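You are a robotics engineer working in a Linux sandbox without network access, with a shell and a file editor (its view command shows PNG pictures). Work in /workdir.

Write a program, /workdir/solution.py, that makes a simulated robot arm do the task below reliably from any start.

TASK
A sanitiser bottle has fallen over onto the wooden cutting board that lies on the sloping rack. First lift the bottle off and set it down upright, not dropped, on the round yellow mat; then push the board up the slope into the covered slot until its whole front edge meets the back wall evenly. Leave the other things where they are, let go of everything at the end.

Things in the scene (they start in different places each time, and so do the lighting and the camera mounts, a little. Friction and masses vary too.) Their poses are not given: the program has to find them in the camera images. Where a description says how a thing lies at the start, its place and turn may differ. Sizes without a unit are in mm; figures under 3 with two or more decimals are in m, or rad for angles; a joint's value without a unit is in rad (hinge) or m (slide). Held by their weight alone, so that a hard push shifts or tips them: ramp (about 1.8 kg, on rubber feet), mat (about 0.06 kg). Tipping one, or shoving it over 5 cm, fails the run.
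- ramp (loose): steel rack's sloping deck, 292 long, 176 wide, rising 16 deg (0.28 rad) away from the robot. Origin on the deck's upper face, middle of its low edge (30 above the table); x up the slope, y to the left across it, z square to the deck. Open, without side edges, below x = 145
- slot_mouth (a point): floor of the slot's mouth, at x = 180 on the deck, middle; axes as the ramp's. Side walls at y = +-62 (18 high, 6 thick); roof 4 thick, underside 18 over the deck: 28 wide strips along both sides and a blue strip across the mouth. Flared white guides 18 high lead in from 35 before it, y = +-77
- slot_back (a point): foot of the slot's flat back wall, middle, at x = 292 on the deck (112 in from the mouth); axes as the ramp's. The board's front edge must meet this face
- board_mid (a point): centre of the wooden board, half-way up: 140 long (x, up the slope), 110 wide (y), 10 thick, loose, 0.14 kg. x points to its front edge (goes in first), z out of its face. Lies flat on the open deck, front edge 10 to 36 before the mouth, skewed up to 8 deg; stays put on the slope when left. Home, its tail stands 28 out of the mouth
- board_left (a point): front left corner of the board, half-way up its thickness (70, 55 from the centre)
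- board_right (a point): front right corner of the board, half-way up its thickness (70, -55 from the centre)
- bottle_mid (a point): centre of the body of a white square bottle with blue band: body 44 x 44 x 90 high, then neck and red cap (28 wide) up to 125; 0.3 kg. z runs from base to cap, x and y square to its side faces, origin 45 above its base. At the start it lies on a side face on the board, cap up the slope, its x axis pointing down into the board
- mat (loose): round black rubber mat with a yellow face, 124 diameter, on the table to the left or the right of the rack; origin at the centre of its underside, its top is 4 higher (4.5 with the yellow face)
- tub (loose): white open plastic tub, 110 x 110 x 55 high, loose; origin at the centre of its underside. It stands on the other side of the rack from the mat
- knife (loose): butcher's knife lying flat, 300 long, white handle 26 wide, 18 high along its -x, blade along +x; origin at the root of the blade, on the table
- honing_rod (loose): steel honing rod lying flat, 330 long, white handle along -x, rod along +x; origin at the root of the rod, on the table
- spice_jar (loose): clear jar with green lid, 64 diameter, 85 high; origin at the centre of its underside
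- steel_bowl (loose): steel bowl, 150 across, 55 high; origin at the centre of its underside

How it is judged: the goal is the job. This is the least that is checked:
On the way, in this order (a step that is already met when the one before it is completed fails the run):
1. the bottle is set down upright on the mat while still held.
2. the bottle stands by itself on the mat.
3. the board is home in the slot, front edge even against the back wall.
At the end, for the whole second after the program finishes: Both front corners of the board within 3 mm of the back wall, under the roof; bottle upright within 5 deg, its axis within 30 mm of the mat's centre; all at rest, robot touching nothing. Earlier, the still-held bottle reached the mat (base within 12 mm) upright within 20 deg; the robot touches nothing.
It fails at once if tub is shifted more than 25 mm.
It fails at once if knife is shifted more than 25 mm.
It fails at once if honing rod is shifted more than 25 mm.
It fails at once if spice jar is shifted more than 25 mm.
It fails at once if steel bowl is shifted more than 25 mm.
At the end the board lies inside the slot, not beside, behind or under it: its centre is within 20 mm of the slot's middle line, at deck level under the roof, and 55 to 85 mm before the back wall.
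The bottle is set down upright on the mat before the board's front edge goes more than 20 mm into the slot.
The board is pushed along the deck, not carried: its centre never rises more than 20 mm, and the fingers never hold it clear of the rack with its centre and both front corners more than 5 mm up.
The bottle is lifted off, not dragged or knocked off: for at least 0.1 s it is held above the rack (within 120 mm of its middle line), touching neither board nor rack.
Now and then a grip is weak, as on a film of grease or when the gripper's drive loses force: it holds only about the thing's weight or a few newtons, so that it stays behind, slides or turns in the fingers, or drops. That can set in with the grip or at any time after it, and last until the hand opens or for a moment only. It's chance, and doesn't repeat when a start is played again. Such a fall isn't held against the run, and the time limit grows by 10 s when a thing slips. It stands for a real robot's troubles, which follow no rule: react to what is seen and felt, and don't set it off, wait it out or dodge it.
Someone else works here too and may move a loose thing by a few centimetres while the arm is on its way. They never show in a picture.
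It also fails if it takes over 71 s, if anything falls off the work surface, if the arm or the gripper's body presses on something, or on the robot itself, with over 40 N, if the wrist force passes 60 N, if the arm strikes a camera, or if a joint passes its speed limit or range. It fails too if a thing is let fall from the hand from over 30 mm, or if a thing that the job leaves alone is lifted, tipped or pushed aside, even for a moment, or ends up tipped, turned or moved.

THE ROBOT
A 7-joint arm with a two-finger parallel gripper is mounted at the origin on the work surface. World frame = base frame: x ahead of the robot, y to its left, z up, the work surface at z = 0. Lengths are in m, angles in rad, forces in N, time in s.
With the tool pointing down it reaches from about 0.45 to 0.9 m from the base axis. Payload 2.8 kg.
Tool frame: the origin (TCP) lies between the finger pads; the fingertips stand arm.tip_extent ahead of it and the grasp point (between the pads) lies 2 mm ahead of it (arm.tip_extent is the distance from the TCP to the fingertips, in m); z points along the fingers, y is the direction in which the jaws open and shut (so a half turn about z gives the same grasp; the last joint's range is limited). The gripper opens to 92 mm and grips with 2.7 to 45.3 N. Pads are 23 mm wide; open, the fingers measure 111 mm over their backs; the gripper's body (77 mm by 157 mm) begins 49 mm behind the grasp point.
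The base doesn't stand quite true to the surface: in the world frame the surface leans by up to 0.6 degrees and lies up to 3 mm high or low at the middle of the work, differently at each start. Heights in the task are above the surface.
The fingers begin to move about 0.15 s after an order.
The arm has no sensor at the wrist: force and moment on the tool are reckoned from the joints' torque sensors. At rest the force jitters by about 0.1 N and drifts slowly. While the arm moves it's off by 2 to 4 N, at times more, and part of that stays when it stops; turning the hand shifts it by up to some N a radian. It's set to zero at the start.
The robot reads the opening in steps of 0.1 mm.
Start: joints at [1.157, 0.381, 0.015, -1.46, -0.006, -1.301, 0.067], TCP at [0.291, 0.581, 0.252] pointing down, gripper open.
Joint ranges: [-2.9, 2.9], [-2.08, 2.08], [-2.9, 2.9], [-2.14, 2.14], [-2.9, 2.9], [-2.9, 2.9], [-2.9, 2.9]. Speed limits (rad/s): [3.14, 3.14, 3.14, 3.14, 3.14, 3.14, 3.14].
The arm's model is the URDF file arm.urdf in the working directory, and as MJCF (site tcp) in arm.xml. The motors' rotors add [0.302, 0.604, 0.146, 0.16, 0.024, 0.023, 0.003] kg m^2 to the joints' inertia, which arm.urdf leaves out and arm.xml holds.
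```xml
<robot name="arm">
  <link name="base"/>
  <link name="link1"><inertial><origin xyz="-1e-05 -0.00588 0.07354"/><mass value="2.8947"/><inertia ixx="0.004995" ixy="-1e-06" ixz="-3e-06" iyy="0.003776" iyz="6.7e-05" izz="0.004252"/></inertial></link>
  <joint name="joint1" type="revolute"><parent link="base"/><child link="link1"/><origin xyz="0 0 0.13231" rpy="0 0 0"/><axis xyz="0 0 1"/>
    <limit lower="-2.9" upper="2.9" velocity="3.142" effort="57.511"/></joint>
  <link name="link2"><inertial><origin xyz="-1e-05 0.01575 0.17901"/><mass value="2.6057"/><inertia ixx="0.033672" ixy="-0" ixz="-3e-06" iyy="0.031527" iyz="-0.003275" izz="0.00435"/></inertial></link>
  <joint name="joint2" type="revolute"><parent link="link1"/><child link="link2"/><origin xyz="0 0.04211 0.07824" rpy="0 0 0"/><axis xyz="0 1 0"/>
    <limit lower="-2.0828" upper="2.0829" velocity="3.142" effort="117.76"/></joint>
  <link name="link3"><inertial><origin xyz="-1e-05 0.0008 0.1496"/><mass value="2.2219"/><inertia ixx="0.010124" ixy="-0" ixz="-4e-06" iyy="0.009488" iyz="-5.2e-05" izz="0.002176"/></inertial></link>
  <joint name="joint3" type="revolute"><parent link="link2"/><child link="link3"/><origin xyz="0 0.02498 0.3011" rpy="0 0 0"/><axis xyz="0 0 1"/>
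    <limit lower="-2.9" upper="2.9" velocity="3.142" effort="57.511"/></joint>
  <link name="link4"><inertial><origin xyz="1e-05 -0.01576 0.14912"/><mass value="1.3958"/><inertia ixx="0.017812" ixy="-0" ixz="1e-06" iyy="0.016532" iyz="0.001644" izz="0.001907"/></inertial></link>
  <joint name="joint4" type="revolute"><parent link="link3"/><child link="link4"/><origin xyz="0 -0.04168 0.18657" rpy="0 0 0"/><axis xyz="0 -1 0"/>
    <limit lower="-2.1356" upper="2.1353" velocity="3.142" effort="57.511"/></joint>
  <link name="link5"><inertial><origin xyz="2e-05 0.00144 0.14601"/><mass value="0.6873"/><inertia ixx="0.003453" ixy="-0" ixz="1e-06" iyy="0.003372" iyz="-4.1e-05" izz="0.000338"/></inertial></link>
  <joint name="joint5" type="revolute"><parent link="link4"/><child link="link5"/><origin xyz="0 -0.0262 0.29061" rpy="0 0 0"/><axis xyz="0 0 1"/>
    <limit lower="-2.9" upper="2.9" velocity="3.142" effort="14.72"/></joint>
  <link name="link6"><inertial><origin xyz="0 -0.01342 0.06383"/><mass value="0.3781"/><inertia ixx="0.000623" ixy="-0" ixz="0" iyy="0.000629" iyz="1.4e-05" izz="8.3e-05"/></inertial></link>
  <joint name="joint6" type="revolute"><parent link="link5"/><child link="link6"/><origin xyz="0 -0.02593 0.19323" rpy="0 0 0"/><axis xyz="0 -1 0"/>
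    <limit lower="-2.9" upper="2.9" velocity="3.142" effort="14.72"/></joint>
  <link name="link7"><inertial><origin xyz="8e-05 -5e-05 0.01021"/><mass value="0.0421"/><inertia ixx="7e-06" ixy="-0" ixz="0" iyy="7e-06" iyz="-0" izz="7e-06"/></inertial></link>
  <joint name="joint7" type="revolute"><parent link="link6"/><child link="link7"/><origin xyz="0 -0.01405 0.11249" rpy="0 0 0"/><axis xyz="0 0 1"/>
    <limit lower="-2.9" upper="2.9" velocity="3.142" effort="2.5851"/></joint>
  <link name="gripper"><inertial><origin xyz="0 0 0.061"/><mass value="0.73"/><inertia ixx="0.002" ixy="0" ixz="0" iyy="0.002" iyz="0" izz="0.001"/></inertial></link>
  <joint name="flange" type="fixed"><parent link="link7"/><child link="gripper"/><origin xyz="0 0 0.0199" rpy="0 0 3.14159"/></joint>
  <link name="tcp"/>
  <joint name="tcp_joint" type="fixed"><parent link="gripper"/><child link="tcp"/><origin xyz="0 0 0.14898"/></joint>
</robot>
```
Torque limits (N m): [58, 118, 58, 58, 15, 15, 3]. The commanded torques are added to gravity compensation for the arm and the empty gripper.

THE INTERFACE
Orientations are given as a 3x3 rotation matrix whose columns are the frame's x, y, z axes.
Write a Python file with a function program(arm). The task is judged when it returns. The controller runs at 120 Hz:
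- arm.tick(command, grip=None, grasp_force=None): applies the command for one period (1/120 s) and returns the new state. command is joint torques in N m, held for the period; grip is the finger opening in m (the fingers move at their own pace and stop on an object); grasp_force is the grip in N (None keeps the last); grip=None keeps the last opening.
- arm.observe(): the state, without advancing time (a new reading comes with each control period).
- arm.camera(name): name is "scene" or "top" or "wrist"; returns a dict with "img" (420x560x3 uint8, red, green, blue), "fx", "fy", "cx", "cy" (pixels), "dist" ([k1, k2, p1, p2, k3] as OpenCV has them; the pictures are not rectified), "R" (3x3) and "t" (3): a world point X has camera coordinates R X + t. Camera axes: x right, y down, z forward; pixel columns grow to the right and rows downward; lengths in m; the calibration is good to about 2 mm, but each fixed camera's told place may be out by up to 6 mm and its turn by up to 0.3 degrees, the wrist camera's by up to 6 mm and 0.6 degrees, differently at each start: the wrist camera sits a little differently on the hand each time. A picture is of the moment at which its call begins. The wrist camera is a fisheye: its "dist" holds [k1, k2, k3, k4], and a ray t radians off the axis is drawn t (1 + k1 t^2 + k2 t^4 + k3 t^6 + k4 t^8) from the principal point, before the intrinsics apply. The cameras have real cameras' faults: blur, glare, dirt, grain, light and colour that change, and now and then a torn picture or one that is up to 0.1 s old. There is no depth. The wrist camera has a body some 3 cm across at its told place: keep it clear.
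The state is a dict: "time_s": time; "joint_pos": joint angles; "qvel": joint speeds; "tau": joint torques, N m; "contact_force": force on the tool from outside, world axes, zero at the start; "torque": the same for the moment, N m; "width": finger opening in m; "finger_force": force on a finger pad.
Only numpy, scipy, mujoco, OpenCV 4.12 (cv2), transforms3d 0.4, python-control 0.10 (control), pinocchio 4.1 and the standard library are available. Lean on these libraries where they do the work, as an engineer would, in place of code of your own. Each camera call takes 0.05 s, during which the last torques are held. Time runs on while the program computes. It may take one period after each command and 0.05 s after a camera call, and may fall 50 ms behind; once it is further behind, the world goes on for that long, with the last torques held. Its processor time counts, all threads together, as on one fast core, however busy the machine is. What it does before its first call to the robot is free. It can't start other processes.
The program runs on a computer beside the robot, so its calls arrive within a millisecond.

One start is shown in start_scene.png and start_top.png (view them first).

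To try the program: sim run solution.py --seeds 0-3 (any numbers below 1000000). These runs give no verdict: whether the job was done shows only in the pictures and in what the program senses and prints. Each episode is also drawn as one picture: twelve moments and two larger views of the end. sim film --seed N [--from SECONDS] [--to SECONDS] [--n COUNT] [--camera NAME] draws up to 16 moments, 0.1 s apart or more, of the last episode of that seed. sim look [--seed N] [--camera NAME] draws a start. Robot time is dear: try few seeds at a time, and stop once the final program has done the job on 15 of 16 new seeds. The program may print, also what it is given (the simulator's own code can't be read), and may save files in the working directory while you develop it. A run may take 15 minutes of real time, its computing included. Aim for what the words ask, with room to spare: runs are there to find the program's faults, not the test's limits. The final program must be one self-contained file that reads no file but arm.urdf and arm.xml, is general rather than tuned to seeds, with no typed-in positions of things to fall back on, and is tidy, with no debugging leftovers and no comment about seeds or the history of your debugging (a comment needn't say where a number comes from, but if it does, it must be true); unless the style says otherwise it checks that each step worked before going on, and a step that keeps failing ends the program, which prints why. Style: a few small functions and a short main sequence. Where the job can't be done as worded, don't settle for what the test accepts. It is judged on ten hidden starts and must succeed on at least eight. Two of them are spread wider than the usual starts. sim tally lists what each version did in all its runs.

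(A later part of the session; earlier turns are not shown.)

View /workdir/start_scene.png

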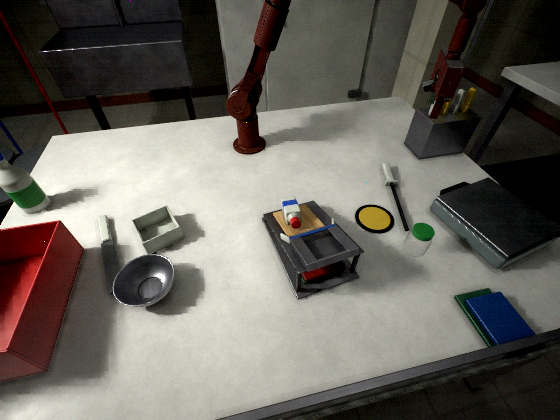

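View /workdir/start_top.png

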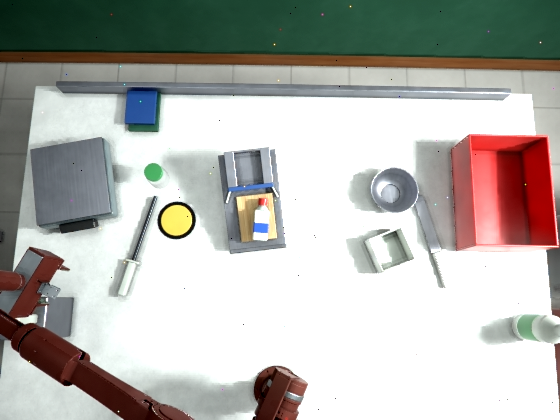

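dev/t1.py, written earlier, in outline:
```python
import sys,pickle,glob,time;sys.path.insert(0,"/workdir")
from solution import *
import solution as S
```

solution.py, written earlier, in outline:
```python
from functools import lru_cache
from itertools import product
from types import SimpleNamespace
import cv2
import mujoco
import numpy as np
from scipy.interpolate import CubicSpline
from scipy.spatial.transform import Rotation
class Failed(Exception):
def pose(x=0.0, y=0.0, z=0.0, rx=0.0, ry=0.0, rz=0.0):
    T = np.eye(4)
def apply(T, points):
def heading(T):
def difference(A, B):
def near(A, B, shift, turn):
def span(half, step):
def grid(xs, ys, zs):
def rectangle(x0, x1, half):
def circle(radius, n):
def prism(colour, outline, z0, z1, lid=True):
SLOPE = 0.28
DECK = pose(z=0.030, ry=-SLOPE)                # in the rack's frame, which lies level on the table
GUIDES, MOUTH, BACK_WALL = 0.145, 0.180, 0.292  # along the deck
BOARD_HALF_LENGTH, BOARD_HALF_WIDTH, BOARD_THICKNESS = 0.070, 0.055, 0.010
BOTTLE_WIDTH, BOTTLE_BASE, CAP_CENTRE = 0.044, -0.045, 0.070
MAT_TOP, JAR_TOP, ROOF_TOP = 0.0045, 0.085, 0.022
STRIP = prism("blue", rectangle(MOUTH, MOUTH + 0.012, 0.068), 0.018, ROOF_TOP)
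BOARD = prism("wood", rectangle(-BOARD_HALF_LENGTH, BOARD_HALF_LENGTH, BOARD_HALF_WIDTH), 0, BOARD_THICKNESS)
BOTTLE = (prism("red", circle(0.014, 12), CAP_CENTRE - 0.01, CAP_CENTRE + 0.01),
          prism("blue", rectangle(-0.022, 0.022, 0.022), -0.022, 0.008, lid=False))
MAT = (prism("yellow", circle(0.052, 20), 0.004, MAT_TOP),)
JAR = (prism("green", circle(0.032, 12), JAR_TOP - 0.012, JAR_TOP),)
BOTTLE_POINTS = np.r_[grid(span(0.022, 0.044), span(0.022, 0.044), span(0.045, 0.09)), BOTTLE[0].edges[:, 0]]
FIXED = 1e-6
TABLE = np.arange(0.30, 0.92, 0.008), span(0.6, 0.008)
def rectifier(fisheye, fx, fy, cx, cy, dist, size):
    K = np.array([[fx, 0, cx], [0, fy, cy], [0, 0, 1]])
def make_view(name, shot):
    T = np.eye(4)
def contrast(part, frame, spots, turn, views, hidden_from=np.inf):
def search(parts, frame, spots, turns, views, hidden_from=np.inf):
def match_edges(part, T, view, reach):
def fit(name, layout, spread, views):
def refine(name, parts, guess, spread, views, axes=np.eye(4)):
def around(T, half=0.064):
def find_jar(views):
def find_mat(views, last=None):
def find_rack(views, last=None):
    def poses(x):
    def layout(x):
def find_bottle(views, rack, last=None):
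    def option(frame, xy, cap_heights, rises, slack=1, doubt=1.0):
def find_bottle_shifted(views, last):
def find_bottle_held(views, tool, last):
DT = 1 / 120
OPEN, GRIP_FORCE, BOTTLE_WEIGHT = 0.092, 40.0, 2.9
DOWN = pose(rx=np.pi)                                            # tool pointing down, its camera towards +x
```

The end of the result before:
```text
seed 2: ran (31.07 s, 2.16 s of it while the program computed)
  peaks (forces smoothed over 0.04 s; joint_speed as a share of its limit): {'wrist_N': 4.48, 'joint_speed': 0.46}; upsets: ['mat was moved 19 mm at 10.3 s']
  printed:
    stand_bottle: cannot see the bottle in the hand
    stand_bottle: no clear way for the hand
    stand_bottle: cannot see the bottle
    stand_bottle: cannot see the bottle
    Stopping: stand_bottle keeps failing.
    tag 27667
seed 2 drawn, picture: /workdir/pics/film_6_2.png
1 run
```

```bash
cd /workdir; cat data/r_27667.txt; cat > dev/show.py <<'E'
import sys,pickle,cv2,numpy as np
D=pickle.load(open('/workdir/data/r_%s.pkl'%sys.argv[1],'rb'));rows=[]
for n in map(int,sys.argv[2:]):
    rows.append(np.hstack([(255*np.clip(s['img']/np.percentile(s['img'],98),0,1)**.7).astype('u1') for s in D['shots'][n-3:n]]))
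cv2.imwrite('/workdir/pics/w.png',np.vstack(rows)[...,::-1])
E
python dev/show.py 27667 18 21
```

View /workdir/pics/film_6_2.png

View /workdir/pics/w.png

```text
0.26-0.35 find_rack [0.449  0.0117 0.0007] z[ 0. -0.  1.] h-0.164 | [0.0884 0.0053 0.    ] z[-0. -0.  1.] h-0.110 [[1.0, 0.97, 0.0], [0.34, 0.49, 0.0]] shot3
0.61-0.61 find_mat [ 0.5249 -0.2501  0.0001] z[0. 0. 1.] h0.000 [[1.0, 0.05, 0.0]] shot6
0.61-0.61 find_jar [0.636 0.32  0.   ] z[0. 0. 1.] h0.000 [[1.0, 0.05, 0.0]] shot6
0.87-0.98 find_bottle [0.5066 0.0046 0.0808] z[ 0.872 -0.409  0.269] h-0.166 [[1.0, 1.0, 0.0], [1.0, 0.52, 0.0]] shot9
3.21-3.21 find_rack [0.4451 0.0103 0.0001] z[ 0. -0.  1.] h-0.166 | [ 0.0896  0.0039 -0.    ] z[-0.  0.  1.] h-0.115 [[0.02, 0.99, 1.0], [0.39, 0.46, 0.88]] shot12
3.47-3.56 find_bottle [0.5012 0.0044 0.0793] z[ 0.876 -0.401  0.269] h-0.179 [[0.0, 1.0, 1.0], [0.42, 0.56, 0.54]] shot15
3.56-3.56 choose [0.5068 0.0014 0.0863] z[-0.27   0.186 -0.945] h-0.388 w=0.0916 shot15
5.80-5.80 find_bottle_shifted [0.5011 0.0049 0.079 ] z[ 0.879 -0.396  0.266] h-0.169 [[0.15, 1.0, 0.99], [0.22, 0.58, 0.9]] shot18
5.80-7.13 feel False w=0.0916 shot18
7.13-7.64 grip None w=0.0438 shot18
7.90-7.90 find_bottle_held [-0.0059 -0.      0.0113] z[ 0.837 -0.    -0.548] h-0.000 [[0.34, 1.0, 0.83], [0.04, 0.0, 0.31]] shot21
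8.84-8.84 find_bottle_held [-0.0054 -0.      0.0104] z[ 0.836 -0.    -0.549] h-0.000 [[0.15, 1.0, 0.93], [0.09, 0.0, 0.57]] shot24
8.84-8.84 choose [ 0.5258 -0.2445  0.0598] z[-0.145 -0.823 -0.549] h-1.745 w=0.0438 shot24
12.59-12.59 find_bottle_held [-0.0025  0.      0.008 ] z[ 0.827 -0.    -0.562] h-0.000 [[1.0, 0.61, 0.61], [0.0, 0.02, 0.33]] shot27
12.85-12.85 find_mat [ 0.5419 -0.2612 -0.0001] z[-0.  0.  1.] h0.000 [[0.73, 0.51, 0.01]] shot30
12.85-12.85 choose [ 0.5419 -0.256   0.0559] z[ 0.    -0.827 -0.562] h-1.571 w=0.0438 shot30
13.65 find_bottle_held FAIL cannot see the bottle in the hand shot33
13.91 find_bottle_held FAIL cannot see the bottle in the hand shot36
14.17 find_bottle_held FAIL cannot see the bottle in the hand shot39
14.17-15.47 feel True w=0.0438 shot39
15.47-16.05 grip None w=0.0915 shot39
14.17-16.84 let_go None w=0.0916 shot39
17.10 find_bottle FAIL cannot see the bottle shot42
17.46 find_bottle FAIL cannot see the bottle shot45
17.85-17.95 find_bottle [0.6765 0.0307 0.0221] z[ 0.207 -0.978  0.007] h-1.241 [[0.0, 0.39, 0.0], [0.35, 0.0, 0.0]] shot48
21.21-21.27 find_rack [0.4469 0.011  0.0011] z[ 0. -0.  1.] h-0.165 | [ 0.0885  0.0038 -0.    ] z[-0.  0.  1.] h-0.118 [[0.82, 0.99, 0.62], [0.51, 0.36, 0.66]] shot51
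21.53-21.60 find_bottle [ 0.654  -0.0612  0.0187] z[0.794 0.279 0.54 ] h0.371 [[0.05, 0.35, 0.0], [0.39, 0.0, 0.0]] shot54
21.60 choose FAIL no clear way for the hand shot54
21.60-21.60 let_go None w=0.0916 shot54
21.86-22.01 find_bottle [ 0.5406 -0.263   0.0479] z[-0.     0.021  1.   ] h0.043 [[1.0, 0.6, 0.0], [0.0, 0.17, 0.66]] shot57
23.58-23.68 find_rack [0.4487 0.011  0.0004] z[ 0. -0.  1.] h-0.162 | [ 0.0883  0.005  -0.    ] z[-0. -0.  1.] h-0.132 [[1.0, 0.99, 0.0], [0.48, 0.57, 0.27]] shot60
23.93 find_bottle FAIL cannot see the bottle shot63
24.32 find_bottle FAIL cannot see the bottle shot66
24.68 find_bottle FAIL cannot see the bottle shot69
24.74-24.74 let_go None w=0.0916 shot69
25.00 find_bottle FAIL cannot see the bottle shot72
25.36 find_bottle FAIL cannot see the bottle shot75
25.83 find_bottle FAIL cannot see the bottle shot78
28.81 find_bottle FAIL cannot see the bottle shot81
29.27 find_bottle FAIL cannot see the bottle shot84
29.65 find_bottle FAIL cannot see the bottle shot87
29.77-29.77 let_go None w=0.0916 shot87
```

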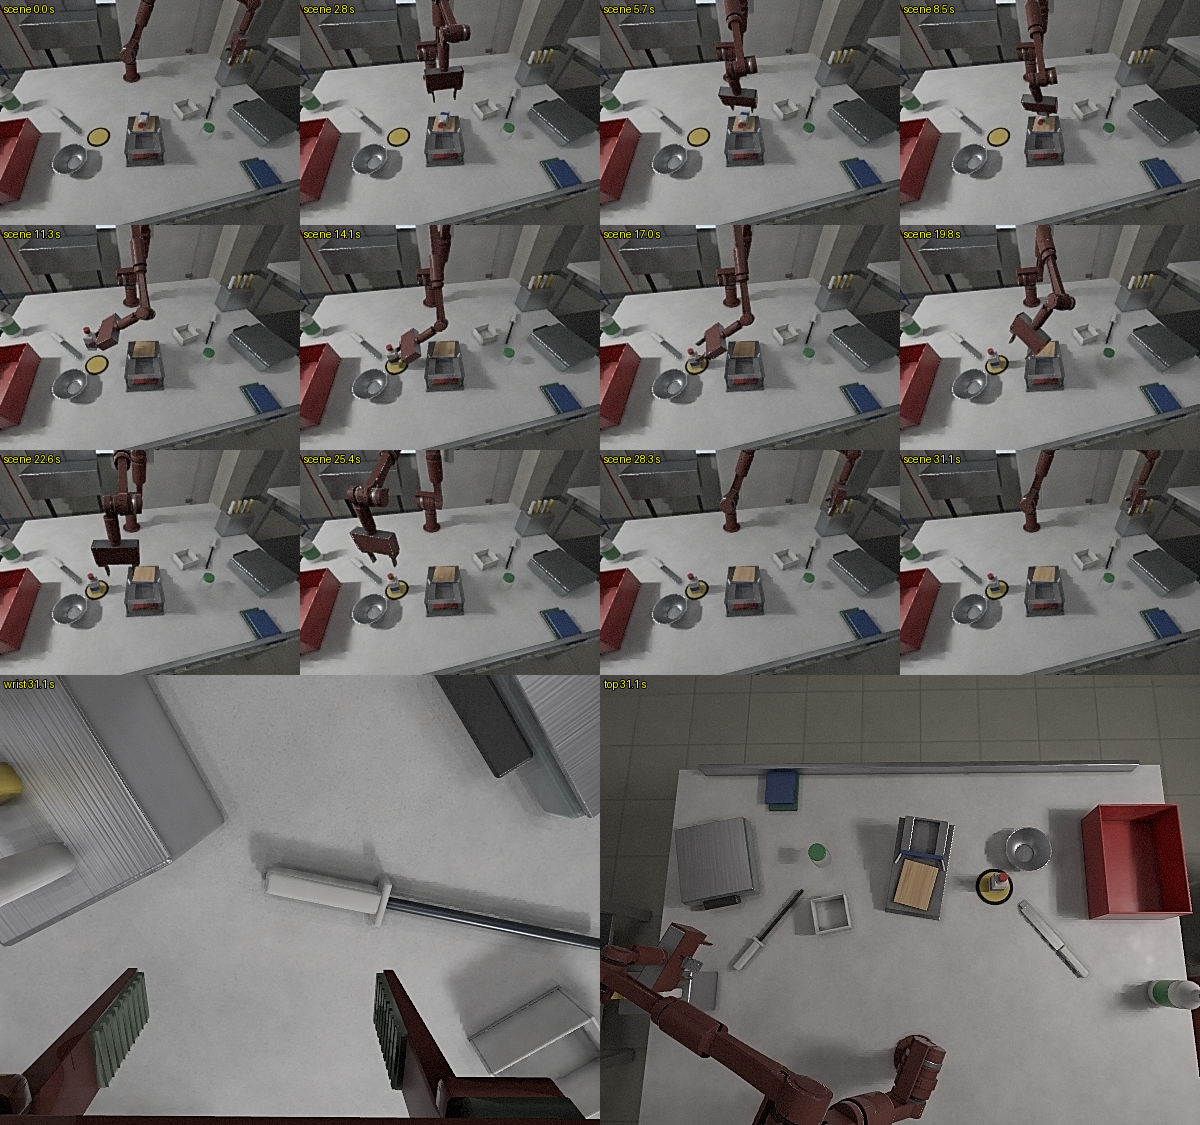

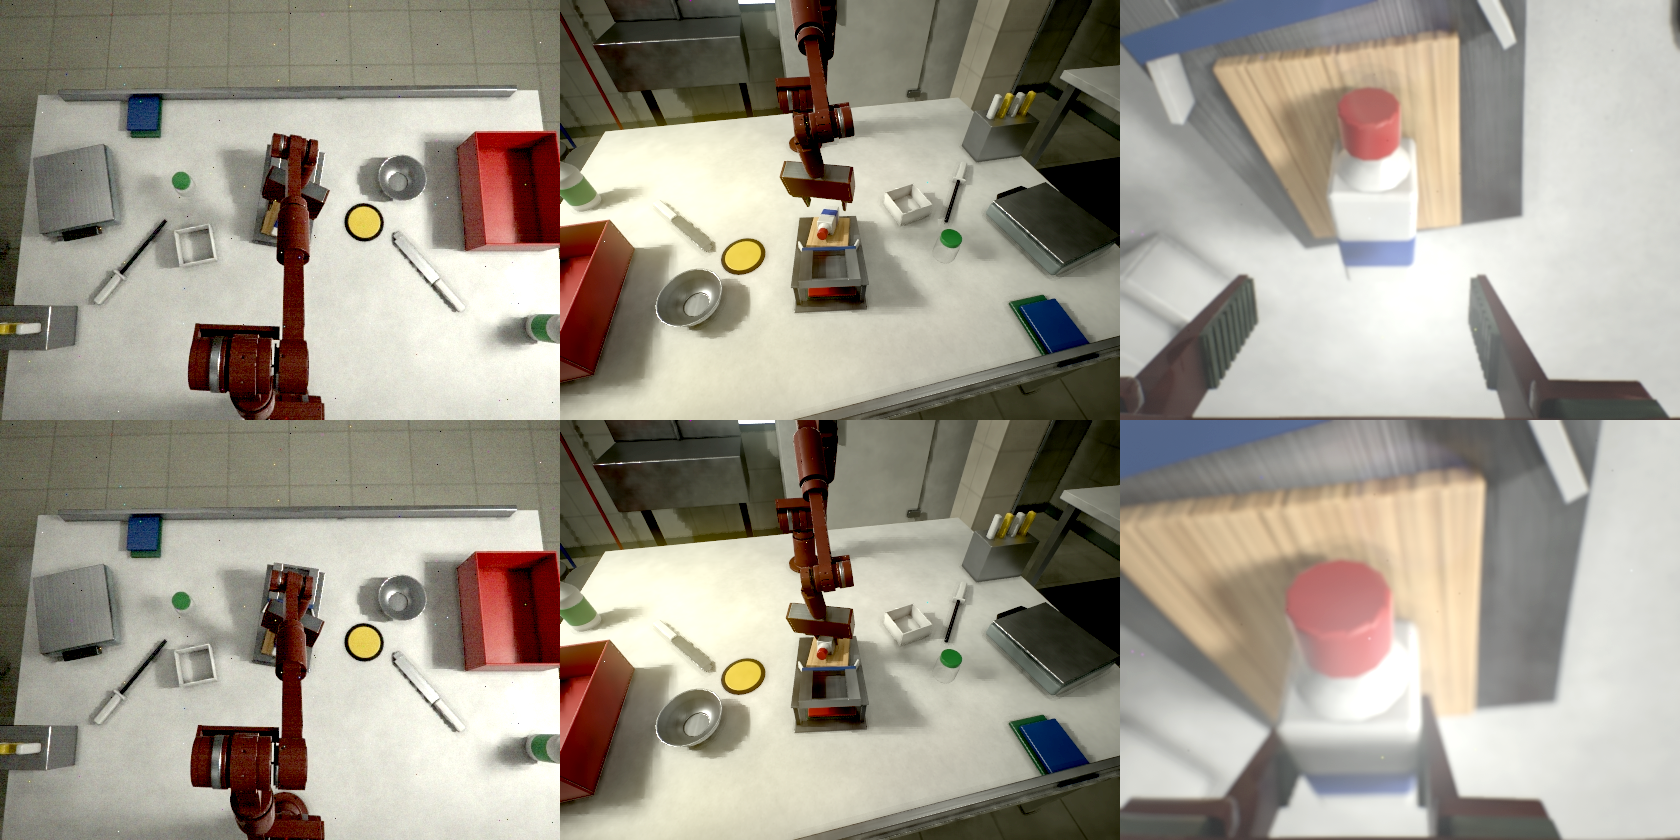

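```bash
cd /workdir; cat > dev/t4.py <<'E'
from t1 import *
D=pickle.load(open('data/r_27667.pkl','rb'));rows=[]
for n in (33,42,63,81):
    sh=D['shots'][n-3:n];vs=[make_view(s['name'],s) for s in sh];r=[]
    for s,v in zip(sh,vs):
        im=(255*np.clip(s['img']/np.percentile(s['img'],98),0,1)**.7).astype('u1');mp=np.clip(np.dstack([v.map('red'),v.map('yellow')*.5,v.map('blue')*2])*300,0,255).astype('u1')
        if v.name=='wrist': r+=[cv2.resize(i,(400,300)) for i in (im,mp)]
        else:
            p=v.K@apply(v.T,np.array([.54,-.26,.06]));u,w=(p[:2]/p[2]).astype(int)
            r+=[cv2.resize(i[w-38:w+38,u-32:u+32],(250,300),interpolation=2) for i in (im,mp)]
    rows.append(np.hstack(r))
cv2.imwrite('pics/w.png',np.vstack(rows)[...,::-1])
E
python dev/t4.py
cat > dev/plot.py <<'E'
import sys,pickle;sys.path.insert(0,'/workdir')
from solution import *
import matplotlib; matplotlib.use('Agg'); import matplotlib.pyplot as plt
L=pickle.load(open('/workdir/data/r_%s.pkl'%sys.argv[1],'rb'))['log'];L=L[(L[:,0]>float(sys.argv[2]))&(L[:,0]<float(sys.argv[3]))];t=L[:,0]
T=[forward(q)[0] for q in L[:,8:15]];e=np.array([difference(A,forward(r)[0]) for A,r in zip(T,L[:,1:8])])
fig,a=plt.subplots(5,1,figsize=(15,12),sharex=True)
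a[0].plot(t,e[:,:3]*1e3);a[0].set_ylabel('lag mm');a[1].plot(t,e[:,3:]);a[2].plot(t,L[:,29:32]);a[2].set_ylabel('F');a[3].plot(t,[A[:3,3] for A in T]);a[4].plot(t,L[:,32]*1e3,t,L[:,33])
for x in a:x.grid()
plt.tight_layout();plt.savefig('/workdir/pics/p.png')
E
python dev/plot.py 27667 0 18
```

View /workdir/pics/w.png

View /workdir/pics/p.png

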